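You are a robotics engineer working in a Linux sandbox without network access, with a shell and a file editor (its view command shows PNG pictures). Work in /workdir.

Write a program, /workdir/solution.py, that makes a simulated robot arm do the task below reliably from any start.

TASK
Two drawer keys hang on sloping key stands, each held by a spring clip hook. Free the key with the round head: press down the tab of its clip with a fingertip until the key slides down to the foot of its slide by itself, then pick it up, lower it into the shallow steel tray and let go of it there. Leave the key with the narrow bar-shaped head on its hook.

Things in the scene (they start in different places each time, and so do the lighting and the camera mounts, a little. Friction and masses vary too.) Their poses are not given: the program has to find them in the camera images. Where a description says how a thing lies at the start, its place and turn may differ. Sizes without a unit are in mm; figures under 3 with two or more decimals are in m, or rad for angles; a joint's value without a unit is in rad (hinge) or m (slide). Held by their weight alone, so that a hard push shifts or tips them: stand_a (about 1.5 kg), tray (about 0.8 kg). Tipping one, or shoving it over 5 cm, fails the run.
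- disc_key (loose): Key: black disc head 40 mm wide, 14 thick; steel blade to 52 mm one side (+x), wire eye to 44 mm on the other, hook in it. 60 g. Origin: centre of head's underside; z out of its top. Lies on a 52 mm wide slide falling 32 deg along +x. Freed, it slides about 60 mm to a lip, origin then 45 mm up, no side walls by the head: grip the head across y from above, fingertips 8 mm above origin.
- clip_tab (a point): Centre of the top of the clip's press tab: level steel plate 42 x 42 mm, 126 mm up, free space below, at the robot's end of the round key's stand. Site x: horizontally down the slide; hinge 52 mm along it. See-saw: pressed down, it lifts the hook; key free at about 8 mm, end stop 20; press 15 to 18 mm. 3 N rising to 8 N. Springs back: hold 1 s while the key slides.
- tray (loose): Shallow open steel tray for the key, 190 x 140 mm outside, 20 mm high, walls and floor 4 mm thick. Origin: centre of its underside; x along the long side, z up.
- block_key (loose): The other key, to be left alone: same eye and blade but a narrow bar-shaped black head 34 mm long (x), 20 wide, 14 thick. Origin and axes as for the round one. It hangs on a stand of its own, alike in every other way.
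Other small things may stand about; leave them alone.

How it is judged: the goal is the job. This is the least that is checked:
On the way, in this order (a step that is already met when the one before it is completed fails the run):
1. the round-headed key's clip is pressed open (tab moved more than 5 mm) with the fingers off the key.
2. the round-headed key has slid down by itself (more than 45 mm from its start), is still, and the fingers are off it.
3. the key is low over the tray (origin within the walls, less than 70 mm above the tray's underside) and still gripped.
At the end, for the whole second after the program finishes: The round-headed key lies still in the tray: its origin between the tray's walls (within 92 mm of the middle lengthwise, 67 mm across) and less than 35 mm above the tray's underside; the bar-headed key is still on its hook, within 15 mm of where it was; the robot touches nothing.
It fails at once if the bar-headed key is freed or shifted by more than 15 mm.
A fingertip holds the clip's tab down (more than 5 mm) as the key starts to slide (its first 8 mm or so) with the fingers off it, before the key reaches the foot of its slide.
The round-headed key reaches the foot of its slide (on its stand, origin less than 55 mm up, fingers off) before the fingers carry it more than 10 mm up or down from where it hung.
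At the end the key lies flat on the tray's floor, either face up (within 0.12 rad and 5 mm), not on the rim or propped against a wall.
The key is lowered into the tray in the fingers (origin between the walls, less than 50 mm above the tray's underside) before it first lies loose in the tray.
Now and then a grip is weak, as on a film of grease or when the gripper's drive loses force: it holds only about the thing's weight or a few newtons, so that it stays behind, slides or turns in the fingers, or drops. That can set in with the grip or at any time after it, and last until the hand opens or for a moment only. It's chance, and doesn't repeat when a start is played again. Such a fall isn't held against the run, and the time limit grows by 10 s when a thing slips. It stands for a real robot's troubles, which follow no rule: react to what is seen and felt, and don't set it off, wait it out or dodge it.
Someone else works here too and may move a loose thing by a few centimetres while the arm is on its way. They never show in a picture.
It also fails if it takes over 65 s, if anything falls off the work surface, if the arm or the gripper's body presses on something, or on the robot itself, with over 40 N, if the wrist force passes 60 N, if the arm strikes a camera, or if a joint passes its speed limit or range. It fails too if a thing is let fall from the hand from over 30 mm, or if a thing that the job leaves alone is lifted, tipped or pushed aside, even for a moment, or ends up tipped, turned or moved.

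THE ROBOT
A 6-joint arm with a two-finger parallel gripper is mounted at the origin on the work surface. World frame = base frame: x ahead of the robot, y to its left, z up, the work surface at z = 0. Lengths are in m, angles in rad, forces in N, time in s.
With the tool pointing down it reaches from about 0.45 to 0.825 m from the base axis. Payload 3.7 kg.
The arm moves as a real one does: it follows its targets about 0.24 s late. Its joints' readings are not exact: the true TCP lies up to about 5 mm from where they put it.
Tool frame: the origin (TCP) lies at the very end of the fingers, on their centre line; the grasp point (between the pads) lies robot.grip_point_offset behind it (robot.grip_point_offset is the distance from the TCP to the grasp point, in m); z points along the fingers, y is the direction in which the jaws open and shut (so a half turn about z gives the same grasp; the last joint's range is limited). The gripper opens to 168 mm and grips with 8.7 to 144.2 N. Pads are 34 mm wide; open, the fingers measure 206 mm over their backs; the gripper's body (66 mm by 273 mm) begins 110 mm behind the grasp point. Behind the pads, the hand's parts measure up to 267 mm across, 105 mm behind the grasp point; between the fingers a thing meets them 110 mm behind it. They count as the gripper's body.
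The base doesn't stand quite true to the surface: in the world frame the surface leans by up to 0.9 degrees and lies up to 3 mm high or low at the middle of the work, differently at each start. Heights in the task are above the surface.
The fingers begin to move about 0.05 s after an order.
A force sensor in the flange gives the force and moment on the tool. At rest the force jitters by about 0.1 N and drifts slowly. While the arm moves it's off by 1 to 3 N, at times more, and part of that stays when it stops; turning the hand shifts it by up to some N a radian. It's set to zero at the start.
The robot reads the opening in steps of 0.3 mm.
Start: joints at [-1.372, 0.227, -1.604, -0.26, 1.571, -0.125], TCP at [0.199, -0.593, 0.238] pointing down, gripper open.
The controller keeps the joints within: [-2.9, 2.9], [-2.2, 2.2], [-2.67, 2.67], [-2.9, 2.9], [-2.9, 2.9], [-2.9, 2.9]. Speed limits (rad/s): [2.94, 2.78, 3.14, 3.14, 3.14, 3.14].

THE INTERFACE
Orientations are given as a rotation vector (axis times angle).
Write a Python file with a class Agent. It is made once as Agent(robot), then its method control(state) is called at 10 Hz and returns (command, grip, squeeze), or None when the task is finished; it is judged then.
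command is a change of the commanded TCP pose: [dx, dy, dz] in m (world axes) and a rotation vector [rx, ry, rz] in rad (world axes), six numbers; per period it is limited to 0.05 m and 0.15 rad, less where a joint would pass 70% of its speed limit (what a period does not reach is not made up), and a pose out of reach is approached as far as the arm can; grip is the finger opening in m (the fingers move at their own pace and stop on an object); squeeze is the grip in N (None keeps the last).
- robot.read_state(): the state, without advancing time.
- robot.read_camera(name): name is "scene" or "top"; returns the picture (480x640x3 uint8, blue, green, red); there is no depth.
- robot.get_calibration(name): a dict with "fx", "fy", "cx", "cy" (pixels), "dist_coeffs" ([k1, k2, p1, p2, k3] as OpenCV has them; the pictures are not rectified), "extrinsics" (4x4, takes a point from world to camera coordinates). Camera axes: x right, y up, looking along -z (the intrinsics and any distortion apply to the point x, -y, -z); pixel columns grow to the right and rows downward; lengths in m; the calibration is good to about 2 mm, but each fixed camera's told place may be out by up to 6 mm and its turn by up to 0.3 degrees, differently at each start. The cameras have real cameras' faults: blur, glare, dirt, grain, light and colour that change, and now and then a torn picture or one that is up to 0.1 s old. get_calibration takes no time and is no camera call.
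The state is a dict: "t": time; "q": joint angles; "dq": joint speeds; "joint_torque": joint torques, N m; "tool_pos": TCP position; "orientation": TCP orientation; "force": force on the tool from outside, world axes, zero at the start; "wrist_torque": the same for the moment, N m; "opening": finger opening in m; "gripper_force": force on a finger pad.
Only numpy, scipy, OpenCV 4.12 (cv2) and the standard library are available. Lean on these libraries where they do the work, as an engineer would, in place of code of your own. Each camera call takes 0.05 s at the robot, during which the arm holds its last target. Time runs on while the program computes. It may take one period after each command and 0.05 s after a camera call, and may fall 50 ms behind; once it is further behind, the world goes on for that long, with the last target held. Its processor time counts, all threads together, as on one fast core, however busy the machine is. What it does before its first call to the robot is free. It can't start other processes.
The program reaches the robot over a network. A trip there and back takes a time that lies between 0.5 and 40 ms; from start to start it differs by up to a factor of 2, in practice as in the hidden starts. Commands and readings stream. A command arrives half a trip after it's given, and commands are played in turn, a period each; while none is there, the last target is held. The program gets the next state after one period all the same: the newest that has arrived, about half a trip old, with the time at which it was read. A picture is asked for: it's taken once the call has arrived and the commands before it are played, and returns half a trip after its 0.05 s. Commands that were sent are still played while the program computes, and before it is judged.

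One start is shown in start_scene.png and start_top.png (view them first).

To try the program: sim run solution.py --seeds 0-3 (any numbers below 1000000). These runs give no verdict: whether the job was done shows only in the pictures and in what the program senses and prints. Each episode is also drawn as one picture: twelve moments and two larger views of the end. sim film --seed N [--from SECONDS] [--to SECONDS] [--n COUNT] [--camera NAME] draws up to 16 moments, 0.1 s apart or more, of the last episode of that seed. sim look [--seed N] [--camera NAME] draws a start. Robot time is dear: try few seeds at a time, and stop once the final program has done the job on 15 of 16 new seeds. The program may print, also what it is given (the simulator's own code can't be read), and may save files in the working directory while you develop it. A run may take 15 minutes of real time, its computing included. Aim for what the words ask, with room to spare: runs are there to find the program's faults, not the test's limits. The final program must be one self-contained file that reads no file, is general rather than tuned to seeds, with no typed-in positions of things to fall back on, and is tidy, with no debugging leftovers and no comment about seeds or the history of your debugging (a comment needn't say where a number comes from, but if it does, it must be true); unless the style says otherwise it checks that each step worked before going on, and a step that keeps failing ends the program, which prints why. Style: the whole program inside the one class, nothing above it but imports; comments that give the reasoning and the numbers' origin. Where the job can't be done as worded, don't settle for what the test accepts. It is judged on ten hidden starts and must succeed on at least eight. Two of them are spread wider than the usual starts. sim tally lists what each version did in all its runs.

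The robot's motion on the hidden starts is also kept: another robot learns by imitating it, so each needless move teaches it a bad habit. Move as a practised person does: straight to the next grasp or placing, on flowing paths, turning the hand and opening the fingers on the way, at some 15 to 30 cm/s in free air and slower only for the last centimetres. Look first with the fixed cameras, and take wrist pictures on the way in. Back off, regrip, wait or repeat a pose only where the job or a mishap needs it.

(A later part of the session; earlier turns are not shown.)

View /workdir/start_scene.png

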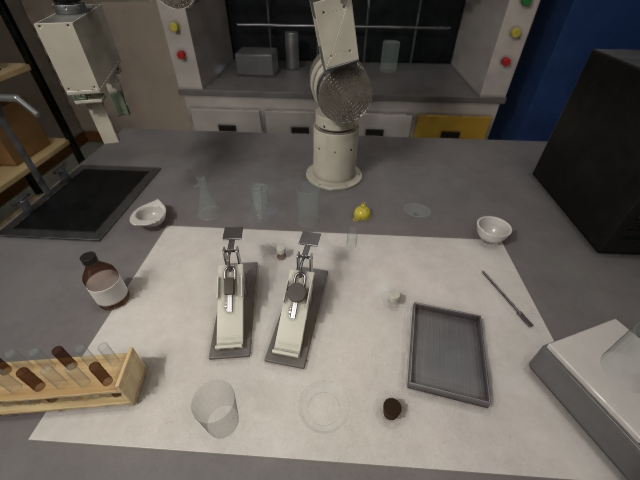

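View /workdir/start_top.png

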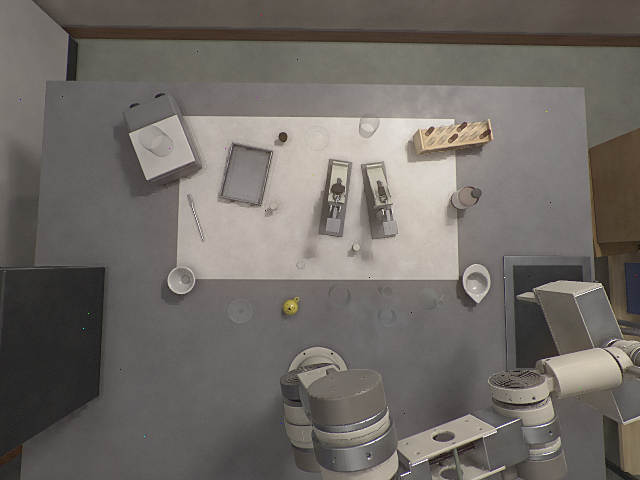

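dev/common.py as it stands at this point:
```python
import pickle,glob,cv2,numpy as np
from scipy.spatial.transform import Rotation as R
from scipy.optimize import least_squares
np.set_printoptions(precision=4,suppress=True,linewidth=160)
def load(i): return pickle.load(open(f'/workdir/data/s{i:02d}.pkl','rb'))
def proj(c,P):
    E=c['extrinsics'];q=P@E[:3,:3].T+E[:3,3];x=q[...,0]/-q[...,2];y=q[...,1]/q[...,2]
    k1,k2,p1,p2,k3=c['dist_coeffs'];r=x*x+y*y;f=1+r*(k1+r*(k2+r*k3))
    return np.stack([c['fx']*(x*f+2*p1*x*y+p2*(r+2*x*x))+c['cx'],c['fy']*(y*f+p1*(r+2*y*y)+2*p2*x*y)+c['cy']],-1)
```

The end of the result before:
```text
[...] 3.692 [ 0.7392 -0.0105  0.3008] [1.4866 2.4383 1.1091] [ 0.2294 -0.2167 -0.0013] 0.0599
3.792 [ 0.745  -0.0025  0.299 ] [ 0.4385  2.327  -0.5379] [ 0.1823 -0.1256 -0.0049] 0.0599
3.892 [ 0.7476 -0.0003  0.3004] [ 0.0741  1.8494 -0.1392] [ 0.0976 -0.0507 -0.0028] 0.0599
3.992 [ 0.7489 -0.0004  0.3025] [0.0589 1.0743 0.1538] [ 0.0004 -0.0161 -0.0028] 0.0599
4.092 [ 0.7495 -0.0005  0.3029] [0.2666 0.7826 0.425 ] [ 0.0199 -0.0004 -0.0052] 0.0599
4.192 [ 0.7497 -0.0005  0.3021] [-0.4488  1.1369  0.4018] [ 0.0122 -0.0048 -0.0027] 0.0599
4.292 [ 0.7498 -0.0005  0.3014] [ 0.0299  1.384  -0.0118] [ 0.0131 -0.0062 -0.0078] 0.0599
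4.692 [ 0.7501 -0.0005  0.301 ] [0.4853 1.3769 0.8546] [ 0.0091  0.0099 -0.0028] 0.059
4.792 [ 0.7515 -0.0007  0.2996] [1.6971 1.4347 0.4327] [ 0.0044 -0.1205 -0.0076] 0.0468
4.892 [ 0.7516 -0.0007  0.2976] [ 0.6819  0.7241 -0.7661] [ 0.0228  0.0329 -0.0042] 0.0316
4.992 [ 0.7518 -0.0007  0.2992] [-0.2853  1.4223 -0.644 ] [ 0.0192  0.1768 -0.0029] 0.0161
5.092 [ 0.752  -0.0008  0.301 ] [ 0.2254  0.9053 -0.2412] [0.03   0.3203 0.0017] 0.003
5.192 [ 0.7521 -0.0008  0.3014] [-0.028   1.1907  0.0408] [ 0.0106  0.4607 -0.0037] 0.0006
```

```bash
cd /workdir; cat > dev/vis.py <<'E'
from common import *
import time
SL=np.radians(32)
class V:
    def __init__(s,cal,shape=None):
        s.cal=cal; s.eye={c:np.linalg.inv(k['extrinsics'])[:3,3] for c,k in cal.items()}
        s.x={'scene':np.zeros(6),'top':np.zeros(6),'surface':np.zeros(3)}
        s.sig={'scene':[.003]*3+[.0025]*3,'top':[.003]*3+[.0025]*3,'surface':[.002,.007,.007]}
        s.build(SH if shape is None else shape)
    def build(s,h):
        b0,b1,bw,bz,s0,s1,kx,kz=h
        s.K=(R.from_euler('y',SL).as_matrix(),np.array([kx,0,kz]))
        s.stand=[s.plate(b0,b1,bw,bz,bz,1),s.moved(s.plate(s0,s1,.026,0,0,-1,ends=False),*s.K),s.plate(-.021,.021,.021,.126,.002,0)]
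        s.disc=s.moved(s.round(),*s.K); s.bar=s.moved(s.plate(-.017,.017,.01,.014,.014,1),*s.K)
        s.tray=[s.plate(-.095,.095,.07,.02,.02,1)]
        s.model={'a':s.stand+[s.disc],'b':s.stand+[s.bar],'tray':s.tray}
    def plate(s,x0,x1,w,z,depth,pol,ends=True,step=.007):
        C=np.array([[x0,-w,z],[x1,-w,z],[x1,w,z],[x0,w,z]]);P=[];N=[]
        for i in range(0,4,1 if ends else 2):
            e=C[(i+1)%4]-C[i];L=np.linalg.norm(e);n=max(2,int(L/step))
            P.append(C[i]+np.outer((np.arange(n)+1)/(n+1),e));N.append(np.tile([e[1]/L,-e[0]/L,0],(n,1)))
        return dict(P=np.vstack(P),N=np.vstack(N),up=np.array([0,0,1.]),depth=depth,pol=pol,C=C)
    def round(s):
        a=np.arange(24)*np.pi/12;N=np.c_[np.cos(a),np.sin(a),0*a];P=N*.02+[0,0,.014]
        return dict(P=P,N=N,up=np.array([0,0,1.]),depth=.014,pol=1,C=P)
    def moved(s,p,M,t): return dict(p,P=p['P']@M.T+t,N=p['N']@M.T,up=M@p['up'],C=p['C']@M.T+t)
    def frame(s,p):
        h,a,b=s.x['surface'];M=cv2.Rodrigues(np.array([b,-a,0]))[0]@cv2.Rodrigues(np.array([0,0,p[2]]))[0]
        return M,np.array([p[0],p[1],h+a*(p[0]-.6)+b*p[1]])
    def px(s,c,P):
        e=s.x[c];return proj(s.cal[c],(P-s.eye[c])@cv2.Rodrigues(e[3:])[0].T+s.eye[c]+e[:3])
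    def outline(s,c,parts,M,t):
        eye=(s.eye[c]-t)@M;out=[]
        for i,p in enumerate(parts):
            P=p['P']-np.outer(((eye-p['P'])*p['N']).sum(1)>0,p['up']*p['depth'])
            u=s.px(c,P@M.T+t);ok=np.ones(len(P),bool)
            for q in parts[i+1:]:
                hull=cv2.convexHull(s.px(c,np.vstack([q['C'],q['C']-q['up']*q['depth']])@M.T+t).astype('f4'))
                ok&=[cv2.pointPolygonTest(hull,tuple(v),True)<-1.5 for v in u]
            out.append(np.c_[P,np.cross(p['up'],p['N']),np.full(len(P),p['pol']),np.full(len(P),i),np.arange(len(P)),P-p['P']][ok])
        return np.vstack(out)
    def prep(s,ims):
        g=np.log(np.median([i.astype('f4').mean(2) for i in ims],0)+12)
        return cv2.GaussianBlur(g,(0,0),.6)
    def edges(s,c,g,parts,M,t,reach):
        o=s.outline(c,parts,M,t);u=s.px(c,o[:,:3]@M.T+t);d=s.px(c,(o[:,:3]+1e-3*o[:,3:6])@M.T+t)-u
        d/=np.linalg.norm(d,axis=1)[:,None];n=np.c_[-d[:,1],d[:,0]]
        k=np.arange(-reach-.5,reach+.51,.25)
        pr=sum(cv2.remap(g,(u[:,None]+n[:,None]*k[:,None]+j*d[:,None]).astype('f4'),None,cv2.INTER_CUBIC) for j in(-1,0,1))/3
        gr=pr[:,4:]-pr[:,:-4];k=k[2:-2];gr=np.where(o[:,6:7]==0,abs(gr),gr*o[:,6:7])
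        peak=(gr[:,1:-1]>=gr[:,2:])&(gr[:,1:-1]>=gr[:,:-2]);gr=gr[:,1:-1]*peak;k=k[1:-1]
        j=(gr*np.exp(-.5*(k/reach)**2*2)).argmax(1);st=np.maximum(gr[np.arange(len(j)),j],0)
        return dict(o=o,n=n,u=u+n*k[j][:,None],w=st**2/(st**2+.05**2),off=k[j],c=c)
    def res(s,obs):
        r=[]
        for name,e in obs:
            M,t=s.frame(s.x[name]);r.append(((s.px(e['c'],e['o'][:,:3]@M.T+t)-e['u'])*e['n']).sum(1))
        return np.concatenate(r)
    def fit(s,G,names,free,reaches):
        for reach in reaches:
            obs=[(n,s.edges(c,G[c],s.model[n],*s.frame(s.x[n]),reach)) for n in names for c in G]
            r=s.res(obs);J=[]
            for f in free:
                for i in range(len(s.x[f])):
                    s.x[f][i]+=1e-5;J.append((s.res(obs)-r)/1e-5);s.x[f][i]-=1e-5
            J=np.array(J).T;w0=np.concatenate([e['w'] for _,e in obs])
            pw=np.concatenate([1/np.square(s.sig.get(f,[100]*3)) for f in free]);x0=np.concatenate([s.x[f] for f in free]);d=0*x0
            for it in range(4):
                w=w0/(1+((r+J@d)/(.25*reach))**2)
                d=-np.linalg.solve(J.T*w@J+np.diag(pw),J.T*w@r+pw*x0)
            i=0
            for f in free: s.x[f]+=d[i:i+len(s.x[f])];i+=len(s.x[f])
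        s.obs=obs
        return np.mean(w0*np.exp(-.5*(r+J@d)**2/.7**2))
    def search(s,G,parts,yaws,count):
        st=.005;m=50;xs=np.arange(.25-m*st,.85+m*st,st);ys=np.arange(-.55-m*st,.55+m*st,st)
        X,Y=np.meshgrid(xs,ys,indexing='ij');L={}
        def layer(z):
            if z not in L:
                a=0
                for c,g in G.items():
                    u=cv2.resize(s.px(c,np.dstack([cv2.resize(A,None,fx=.25,fy=.25) for A in(X,Y,0*X+z)])).astype('f4'),X.shape[::-1]) if 0 else s.px(c,np.dstack([X,Y,0*X+z])).astype('f4')
                    w=cv2.GaussianBlur(cv2.remap(g,u,None,cv2.INTER_LINEAR,borderMode=cv2.BORDER_REPLICATE),(0,0),.7)
                    d=np.array(np.gradient(w));a=a+d/np.sqrt((d*d).sum(0)+.04**2)
                L[z]=a
            return L[z]
        S=[]
        for yaw in yaws:
            M=R.from_euler('z',yaw).as_matrix();a=np.zeros((len(xs)-2*m,len(ys)-2*m),'f4');k=0
            for p in parts:
                if not p['pol']:continue
                for P,N in zip((p['P']-p['up']*p['depth']/2)[::2]@M.T,p['N'][::2]@M.T*p['pol']):
                    i,j=np.round(P[:2]/st).astype(int)+m;d=layer(round(P[2]/.012)*.012)[:,i:i+a.shape[0],j:j+a.shape[1]]
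                    a+=d[0]*float(N[0])+d[1]*float(N[1]);k+=1
            S.append(a/k/len(G))
        S=np.array(S);B=S.max(0);out=[]
        for _ in range(count):
            i,j=np.unravel_index(B.argmax(),B.shape);out.append((B[i,j],np.array([xs[i+m],ys[j+m],yaws[S[:,i,j].argmax()]])))
            B[max(i-12,0):i+13,max(j-8,0):j+9]=-1
        return out
SH=np.array([-.025,.2355,.04,.006,-.05,.12,.1143,.074])
def draw(v,d,names=('a','b','tray'),z=4):
    T=[]
    for c,hw in(('scene',85),('top',50)):
        for n in names:
            M,t=v.frame(v.x[n]);u=v.px(c,v.outline(c,v.model[n],M,t)[:,:3]@M.T+t);m=(u.max(0)+u.min(0))/2;k=160/hw
            im=cv2.warpAffine(d['im'][c][0],np.array([[k,0,160-k*m[0]],[0,k,160-k*m[1]]]),(320,320),flags=cv2.INTER_CUBIC)
            for p in (u-m)*k+160: cv2.circle(im,tuple(np.round(p).astype(int)),1,(0,0,255),-1)
            T.append(im)
    return np.hstack(T)
if __name__=='__main__':
    VS=[];T=[]
    for i in range(14):
        d=load(i);v=V(d['cal']);G={c:v.prep(d['im'][c]) for c in d['im']};t0=time.time()
        A=v.search(G,v.stand,np.radians(np.arange(-60,61,3)),4);B=v.search(G,v.tray,np.radians(np.arange(-90,90,4)),3)
        print(i,[round(float(a[0]),2) for a in A],[round(float(a[0]),2) for a in B],round(time.time()-t0,2))
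        v.x.update(a=A[0][1],b=A[1][1],tray=B[0][1]);full=v.model;v.model=dict(full,a=v.stand,b=v.stand)
        N=['a','b','tray'];F=N+['scene','top','surface'];v.fit(G,N,F,[5,4,3,2]);v.model=full
        sc=[[np.mean([np.mean(e['w']*np.exp(-.5*e['off']**2)) for e in [v.edges(c,G[c],[k],*v.frame(v.x[n]),2) for c in G]]) for k in(v.disc,v.bar)] for n in 'ab']
        if sc[0][0]-sc[0][1]<sc[1][0]-sc[1][1]: v.x['a'],v.x['b']=v.x['b'],v.x['a']
        q=v.fit(G,N,F,[3,2,2]);print('  ',np.ravel(sc),round(q,2),v.x['a'],v.x['b'],v.x['tray'],v.x['surface'])
        VS.append((v.x,G));T.append(draw(v,d))
    pickle.dump(VS,open('data/fits.pkl','wb'))
    cv2.imwrite('pics/f0.png',np.vstack(T[:7]));cv2.imwrite('pics/f1.png',np.vstack(T[7:]))
E
OMP_NUM_THREADS=1 python3 dev/vis.py
```

View /workdir/pics/f0.png

```text
0 [0.54, 0.5, 0.4, 0.34] [0.67, 0.49, 0.48] 0.42
   [0.6635 0.3362 0.4702 0.5136] 0.69 [ 0.5573  0.2855 -0.4227] [0.3801 0.0267 0.1634] [ 0.5    -0.1465 -0.2011] [0.0031 0.0023 0.0113]
1 [0.63, 0.45, 0.42, 0.39] [0.54, 0.42, 0.38] 0.44
   [0.6302 0.185  0.0789 0.026 ] 0.55 [ 0.4655  0.0112 -0.1903] [0.6973 0.4355 0.4096] [ 0.6464 -0.1751  0.012 ] [-0.0013 -0.      0.01  ]
2 [0.73, 0.5, 0.5, 0.4] [0.59, 0.49, 0.48] 0.41
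   [0.4493 0.8021 0.1131 0.0975] 0.57 [ 0.5365  0.0541 -0.0648] [ 0.4593  0.0581 -0.0588] [ 0.5443  0.3527 -0.1419] [-0.001   0.0093  0.0064]
3 [0.63, 0.53, 0.4, 0.39] [0.81, 0.49, 0.48] 0.44
   [0.6649 0.2689 0.5255 0.6952] 0.75 [0.5299 0.0086 0.2363] [ 0.4627  0.2374 -0.017 ] [ 0.6106 -0.2092  0.0123] [-0.0001  0.0134  0.0096]
4 [0.66, 0.59, 0.41, 0.4] [0.89, 0.48, 0.48] 0.42
   [0.5572 0.8605 0.6614 0.237 ] 0.71 [ 0.5303 -0.1537 -0.3028] [ 0.4558  0.0522 -0.3256] [ 0.6246  0.2417 -0.0096] [ 0.0005 -0.0039  0.0019]
5 [0.59, 0.52, 0.42, 0.35] [0.77, 0.53, 0.51] 0.4
   [0.4591 0.8044 0.6581 0.3809] 0.7 [0.3627 0.3203 0.014 ] [ 0.4812 -0.2492 -0.0666] [ 0.6249 -0.067  -0.1041] [-0.0008  0.0014  0.0131]
6 [0.59, 0.58, 0.47, 0.42] [0.55, 0.47, 0.46] 0.4
   [0.5969 0.7714 0.6613 0.3195] 0.68 [ 0.5715  0.2276 -0.2905] [ 0.4649 -0.259  -0.0536] [ 0.6469  0.2362 -0.2888] [ 0.0017 -0.0047  0.0017]
7 [0.63, 0.52, 0.37, 0.37] [0.55, 0.5, 0.45] 0.4
   [0.5485 0.711  0.6953 0.4157] 0.75 [0.3927 0.1742 0.1624] [ 0.4438 -0.038   0.2674] [ 0.541  -0.3474 -0.0897] [0.001  0.0047 0.0143]
8 [0.59, 0.52, 0.41, 0.39] [0.5, 0.48, 0.47] 0.43
   [0.6232 0.2684 0.567  0.6407] 0.62 [ 0.5125 -0.1304 -0.0864] [0.4695 0.2781 0.0732] [ 0.5649  0.3406 -1.496 ] [-0.0007  0.0011  0.0008]
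9 [0.67, 0.48, 0.41, 0.39] [0.55, 0.49, 0.47] 0.44
   [0.4829 0.7133 0.6711 0.3123] 0.75 [0.3581 0.3541 0.0488] [ 0.5036 -0.0482  0.366 ] [ 0.5241 -0.2853 -0.1746] [-0.0004 -0.0011  0.0048]
10 [0.71, 0.6, 0.43, 0.41] [0.55, 0.53, 0.49] 0.44
   [0.4839 0.8068 0.6841 0.3355] 0.68 [ 0.4294  0.2197 -0.2847] [ 0.4837  0.0175 -0.1001] [0.587  0.0636 1.4916] [ 0.0006 -0.0006  0.0113]
11 [0.61, 0.55, 0.37, 0.36] [0.54, 0.43, 0.43] 0.43
   [0.4874 0.6812 0.5598 0.3478] 0.67 [ 0.3487 -0.2713 -0.5194] [ 0.4701  0.3132 -0.386 ] [ 0.4795  0.1195 -0.0009] [-0.0003  0.009  -0.006 ]
12 [0.73, 0.61, 0.46, 0.43] [0.47, 0.47, 0.46] 0.44
   [0.3963 0.8649 0.736  0.3647] 0.64 [ 0.4394  0.1906 -0.0013] [ 0.4756  0.0044 -0.1207] [ 0.6108 -0.0421 -0.1195] [-0.0002  0.0095  0.0005]
13 [0.56, 0.49, 0.44, 0.38] [0.5, 0.5, 0.48] 0.38
   [0.5495 0.8341 0.6657 0.2868] 0.62 [ 0.4938  0.3447 -0.323 ] [ 0.4662  0.0701 -0.509 ] [ 0.2494 -0.3951 -1.5743] [ 0.001  -0.0001  0.0031]
```

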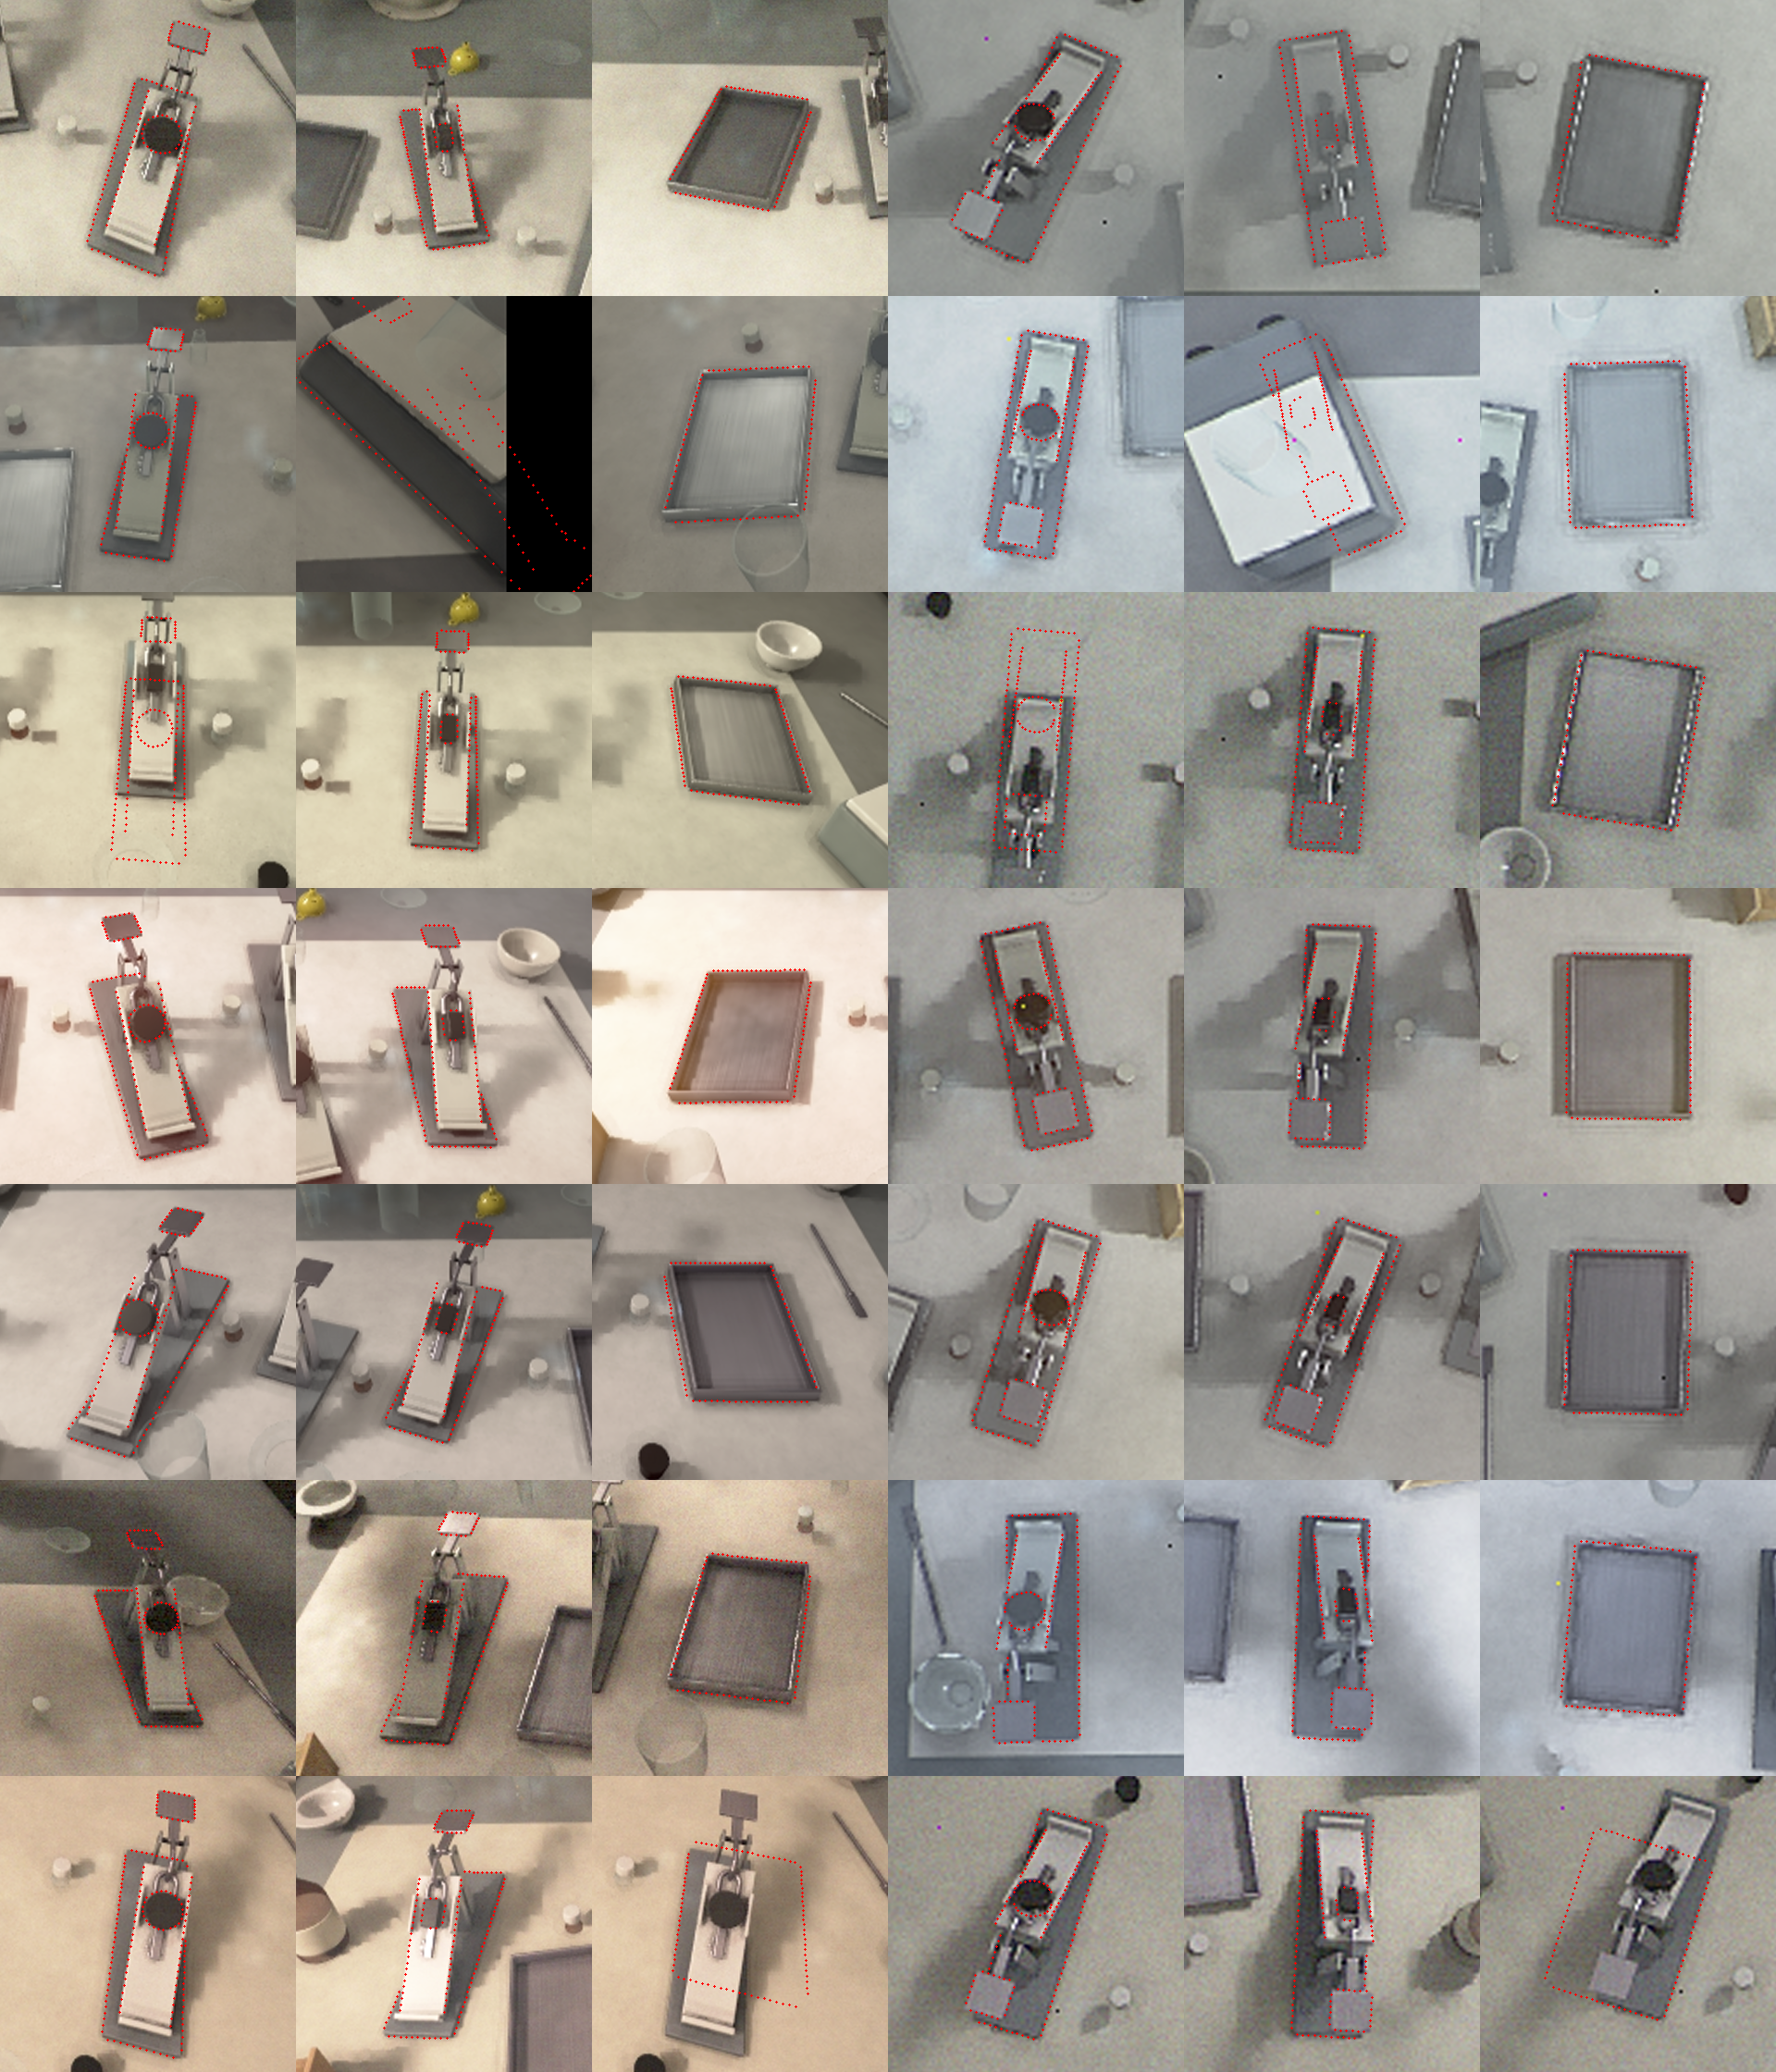

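```bash
cd /workdir; cat > dev/vis2.py <<'E'
from vis import *
class V2(V):
    def search(s,G,parts,yaws,count):
        st=.006;m=42;xs=np.arange(.25-m*st,.85+m*st,st);ys=np.arange(-.55-m*st,.55+m*st,st)
        X,Y=np.meshgrid(xs,ys,indexing='ij');L={}
        def layer(c,z):
            if (c,z) not in L:
                u=s.px(c,np.dstack([X,Y,0*X+z])).astype('f4')
                w=cv2.GaussianBlur(cv2.remap(cv2.GaussianBlur(G[c],(0,0),.8),u,None,cv2.INTER_LINEAR,borderMode=cv2.BORDER_REPLICATE),(0,0),.5)
                d=np.array(np.gradient(w));L[c,z]=d/np.sqrt((d*d).sum(0)+.04**2)
            return L[c,z]
        S=[]
        for yaw in yaws:
            M=R.from_euler('z',yaw).as_matrix();tot=0
            for c in G:
                o=s.outline(c,parts,M,np.array([.5,0,0]));o=o[o[:,6]!=0][::2]
                a=np.zeros((len(xs)-2*m,len(ys)-2*m),'f4');N=np.c_[o[:,4],-o[:,3]];N=N/np.linalg.norm(N,axis=1)[:,None]*o[:,6:7]@M[:2,:2].T
                for P,n in zip(o[:,:3]@M.T,N):
                    i,j=np.round(P[:2]/st).astype(int)+m;d=layer(c,round(P[2]/.01)*.01)[:,i:i+a.shape[0],j:j+a.shape[1]]
                    a+=np.maximum(d[0]*float(n[0])+d[1]*float(n[1]),0)
                tot=tot+cv2.dilate(a/len(o),np.ones((3,3)) if c=='top' else np.ones((1,1)))
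            S.append(tot/len(G))
        S=np.array(S);B=S.max(0);out=[]
        for _ in range(count):
            i,j=np.unravel_index(B.argmax(),B.shape);out.append((B[i,j],np.array([xs[i+m],ys[j+m],yaws[S[:,i,j].argmax()]])))
            B[max(i-8,0):i+9,max(j-6,0):j+7]=-1
        return out
    def ver(s,G,parts,C):
        s.model['t']=parts;out=[]
        for sc,p in C:
            q=[];P=[]
            for c in G:
                s.x['t']=p.copy();q.append(s.fit({c:G[c]},['t'],['t'],[5,3,2]));P.append(s.x['t'])
            out.append((np.mean(q),np.mean(P,0),sc,q,np.linalg.norm((P[0]-P[1])[:2])))
        return sorted(out,key=lambda a:-a[0])
if __name__=='__main__':
    VS=[];T=[]
    for i in range(14):
        d=load(i);v=V2(d['cal']);G={c:v.prep(d['im'][c]) for c in d['im']};t0=time.time()
        A=v.search(G,v.stand,np.radians(np.arange(-60,61,4)),8);B=v.search(G,v.tray,np.radians(np.arange(-90,90,5)),6);t1=time.time()
        A=v.ver(G,v.stand,A);B=v.ver(G,v.tray,B)
        print(i,round(t1-t0,2),round(time.time()-t1,2))
        for Z in(A[:4],B[:3]):print('   ',' | '.join('%.2f c%.2f (%.2f %.2f) d%.3f'%(a[0],a[2],*a[3],a[4]) for a in Z))
        v.x.update(a=A[0][1],b=A[1][1],tray=B[0][1]);full=v.model;v.model=dict(full,a=v.stand,b=v.stand)
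        N=['a','b','tray'];F=N+['scene','top','surface'];v.fit(G,N,F,[5,4,3,2]);v.model=full
        sc=[[np.mean([np.mean(e['w']*np.exp(-.5*e['off']**2)) for e in [v.edges(c,G[c],[k],*v.frame(v.x[n]),2) for c in G]]) for k in(v.disc,v.bar)] for n in 'ab']
        if sc[0][0]-sc[0][1]<sc[1][0]-sc[1][1]: v.x['a'],v.x['b']=v.x['b'],v.x['a']
        q=v.fit(G,N,F,[3,2,2]);print('  ',np.ravel(sc),round(q,2),v.x['a'],v.x['b'],v.x['tray'],v.x['surface'])
        VS.append((v.x,G));T.append(draw(v,d))
    pickle.dump(VS,open('data/fits.pkl','wb'))
    cv2.imwrite('pics/f0.png',np.vstack(T[:7]));cv2.imwrite('pics/f1.png',np.vstack(T[7:]))
E
OMP_NUM_THREADS=1 python3 dev/vis2.py
```

View /workdir/pics/f1.png

```text
0 0.55 0.2
    0.65 c0.69 (0.60 0.69) d0.013 | 0.57 c0.66 (0.64 0.51) d0.016 | 0.35 c0.46 (0.42 0.28) d0.008 | 0.34 c0.46 (0.40 0.28) d0.006
    0.66 c0.85 (0.61 0.70) d0.013 | 0.36 c0.53 (0.39 0.34) d0.006 | 0.36 c0.46 (0.43 0.29) d0.009
   [0.6572 0.3401 0.4705 0.5144] 0.69 [ 0.5572  0.2855 -0.4228] [0.3801 0.0266 0.1637] [ 0.5    -0.1466 -0.201 ] [0.003  0.0019 0.0113]
1 0.61 0.24
    0.81 c0.79 (0.77 0.85) d0.013 | 0.70 c0.70 (0.59 0.80) d0.013 | 0.52 c0.49 (0.23 0.80) d0.025 | 0.48 c0.60 (0.41 0.54) d0.013
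    0.61 c0.80 (0.52 0.70) d0.014 | 0.41 c0.52 (0.40 0.42) d0.016 | 0.41 c0.47 (0.44 0.38) d0.016
   [0.6419 0.1631 0.4567 0.7499] 0.73 [ 0.4648  0.0101 -0.1891] [0.4741 0.2504 0.1203] [ 0.6461 -0.1759  0.0134] [-0.0017 -0.0055  0.0052]
2 0.88 0.23
    0.68 c0.78 (0.63 0.74) d0.008 | 0.61 c0.64 (0.53 0.69) d0.006 | 0.50 c0.59 (0.48 0.51) d0.014 | 0.47 c0.52 (0.46 0.48) d0.001
    0.65 c0.77 (0.52 0.78) d0.009 | 0.43 c0.55 (0.38 0.47) d0.006 | 0.36 c0.48 (0.28 0.44) d0.007
   [0.4502 0.7867 0.6772 0.2641] 0.68 [ 0.461  -0.2521  0.1602] [ 0.459   0.0582 -0.0587] [ 0.5441  0.3527 -0.1414] [-0.0011  0.0068  0.0075]
3 0.65 0.21
    0.71 c0.76 (0.67 0.75) d0.004 | 0.68 c0.74 (0.63 0.73) d0.003 | 0.40 c0.52 (0.38 0.43) d0.005 | 0.39 c0.54 (0.25 0.53) d0.004
    0.64 c0.92 (0.63 0.65) d0.011 | 0.41 c0.55 (0.38 0.44) d0.005 | 0.35 c0.51 (0.34 0.37) d0.006
   [0.6618 0.2745 0.5082 0.695 ] 0.75 [0.53   0.0086 0.2365] [ 0.4627  0.2373 -0.0166] [ 0.6107 -0.2091  0.0127] [-0.0001  0.013   0.0093]
4 0.64 0.18
    0.71 c0.83 (0.64 0.78) d0.003 | 0.66 c0.73 (0.54 0.77) d0.002 | 0.44 c0.60 (0.37 0.51) d0.006 | 0.42 c0.49 (0.35 0.49) d0.004
    0.70 c0.94 (0.66 0.74) d0.003 | 0.34 c0.56 (0.22 0.45) d0.004 | 0.33 c0.53 (0.31 0.35) d0.014
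   [0.5695 0.8506 0.6595 0.2408] 0.72 [ 0.5303 -0.1538 -0.3025] [ 0.4558  0.0523 -0.3262] [ 0.6247  0.2417 -0.0104] [ 0.0005 -0.0042  0.0023]
5 0.69 0.18
    0.70 c0.72 (0.62 0.78) d0.007 | 0.68 c0.70 (0.65 0.72) d0.005 | 0.44 c0.50 (0.28 0.59) d0.027 | 0.29 c0.46 (0.26 0.32) d0.017
    0.70 c0.91 (0.70 0.69) d0.007 | 0.36 c0.57 (0.31 0.42) d0.021 | 0.33 c0.53 (0.33 0.33) d0.011
   [0.462  0.8204 0.6613 0.3805] 0.69 [0.3627 0.3202 0.0141] [ 0.4812 -0.249  -0.0667] [ 0.6249 -0.067  -0.1033] [-0.0007  0.0013  0.0129]
6 0.51 0.19
    0.81 c0.74 (0.78 0.84) d0.004 | 0.71 c0.70 (0.66 0.76) d0.004 | 0.38 c0.53 (0.38 0.37) d0.013 | 0.33 c0.51 (0.32 0.34) d0.008
    0.59 c0.72 (0.69 0.49) d0.011 | 0.42 c0.52 (0.42 0.43) d0.007 | 0.41 c0.59 (0.36 0.46) d0.014
   [0.6616 0.3168 0.5858 0.7667] 0.75 [ 0.5716  0.2277 -0.291 ] [ 0.4649 -0.2589 -0.0541] [ 0.6818 -0.0941  0.142 ] [ 0.0016 -0.0057  0.0025]
7 0.55 0.19
    0.73 c0.80 (0.70 0.75) d0.005 | 0.67 c0.72 (0.63 0.72) d0.008 | 0.43 c0.55 (0.32 0.55) d0.022 | 0.42 c0.54 (0.41 0.43) d0.005
    0.66 c0.80 (0.70 0.61) d0.005 | 0.45 c0.54 (0.39 0.50) d0.004 | 0.22 c0.49 (0.20 0.25) d0.007
   [0.5443 0.7093 0.6863 0.4148] 0.72 [0.3927 0.1742 0.1624] [ 0.4437 -0.0378  0.2671] [ 0.542  -0.3343 -0.0889] [0.0013 0.0041 0.0138]
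8 0.58 0.21
    0.73 c0.74 (0.66 0.80) d0.007 | 0.68 c0.71 (0.60 0.76) d0.007 | 0.40 c0.46 (0.24 0.57) d0.026 | 0.37 c0.54 (0.30 0.44) d0.005
    0.67 c0.72 (0.52 0.81) d0.009 | 0.39 c0.50 (0.39 0.39) d0.009 | 0.32 c0.54 (0.33 0.32) d0.008
   [0.6    0.2493 0.5552 0.6637] 0.71 [ 0.5126 -0.1304 -0.0864] [0.4697 0.278  0.0744] [ 0.6969  0.0494 -0.1044] [-0.0009 -0.002   0.001 ]
9 0.64 0.19
    0.80 c0.83 (0.73 0.88) d0.008 | 0.68 c0.67 (0.62 0.75) d0.010 | 0.51 c0.56 (0.39 0.63) d0.008 | 0.38 c0.55 (0.32 0.45) d0.007
    0.75 c0.90 (0.75 0.76) d0.000 | 0.41 c0.54 (0.42 0.40) d0.004 | 0.34 c0.50 (0.35 0.33) d0.011
   [0.4895 0.7153 0.6661 0.3012] 0.74 [0.3581 0.354  0.0488] [ 0.5037 -0.0483  0.3662] [ 0.5241 -0.2853 -0.1738] [-0.0004 -0.001   0.0049]
10 0.65 0.23
    0.78 c0.85 (0.76 0.80) d0.004 | 0.77 c0.73 (0.76 0.78) d0.005 | 0.52 c0.64 (0.50 0.54) d0.004 | 0.42 c0.54 (0.35 0.50) d0.007
    0.67 c0.81 (0.71 0.64) d0.007 | 0.37 c0.50 (0.33 0.41) d0.015 | 0.35 c0.56 (0.30 0.40) d0.013
   [0.5015 0.792  0.6745 0.33  ] 0.75 [ 0.4304  0.2199 -0.2861] [ 0.4849  0.0179 -0.1   ] [ 0.5026 -0.3065 -0.065 ] [0.0011 0.0029 0.0101]
11 0.62 0.17
    0.75 c0.70 (0.82 0.67) d0.007 | 0.63 c0.65 (0.60 0.65) d0.006 | 0.46 c0.48 (0.26 0.65) d0.028 | 0.40 c0.50 (0.49 0.31) d0.004
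    0.68 c0.85 (0.62 0.75) d0.013 | 0.39 c0.47 (0.45 0.33) d0.009 | 0.39 c0.54 (0.42 0.35) d0.010
   [0.4817 0.6775 0.5395 0.3349] 0.67 [ 0.3488 -0.2713 -0.5197] [ 0.4702  0.3131 -0.3861] [ 0.4797  0.1194 -0.002 ] [-0.0002  0.0087 -0.0056]
12 0.61 0.21
    0.69 c0.80 (0.62 0.77) d0.003 | 0.66 c0.78 (0.59 0.74) d0.005 | 0.42 c0.57 (0.34 0.50) d0.004 | 0.40 c0.53 (0.34 0.45) d0.013
    0.57 c0.80 (0.61 0.52) d0.005 | 0.37 c0.52 (0.35 0.39) d0.005 | 0.36 c0.51 (0.33 0.39) d0.004
   [0.4143 0.8766 0.7265 0.3752] 0.7 [ 0.4392  0.1907 -0.0013] [ 0.4756  0.0045 -0.1209] [ 0.4878 -0.198   0.0112] [-0.0001  0.0121  0.0001]
13 0.6 0.19
    0.73 c0.66 (0.76 0.70) d0.007 | 0.68 c0.78 (0.68 0.67) d0.006 | 0.34 c0.53 (0.26 0.42) d0.007 | 0.27 c0.44 (0.23 0.30) d0.004
    0.66 c0.70 (0.55 0.77) d0.000 | 0.38 c0.51 (0.33 0.44) d0.006 | 0.35 c0.56 (0.37 0.33) d0.007
   [0.6796 0.2865 0.5491 0.8286] 0.71 [ 0.4939  0.345  -0.3238] [ 0.4661  0.0703 -0.5099] [ 0.6448 -0.2318  0.1269] [0.0007 0.001  0.0048]
```

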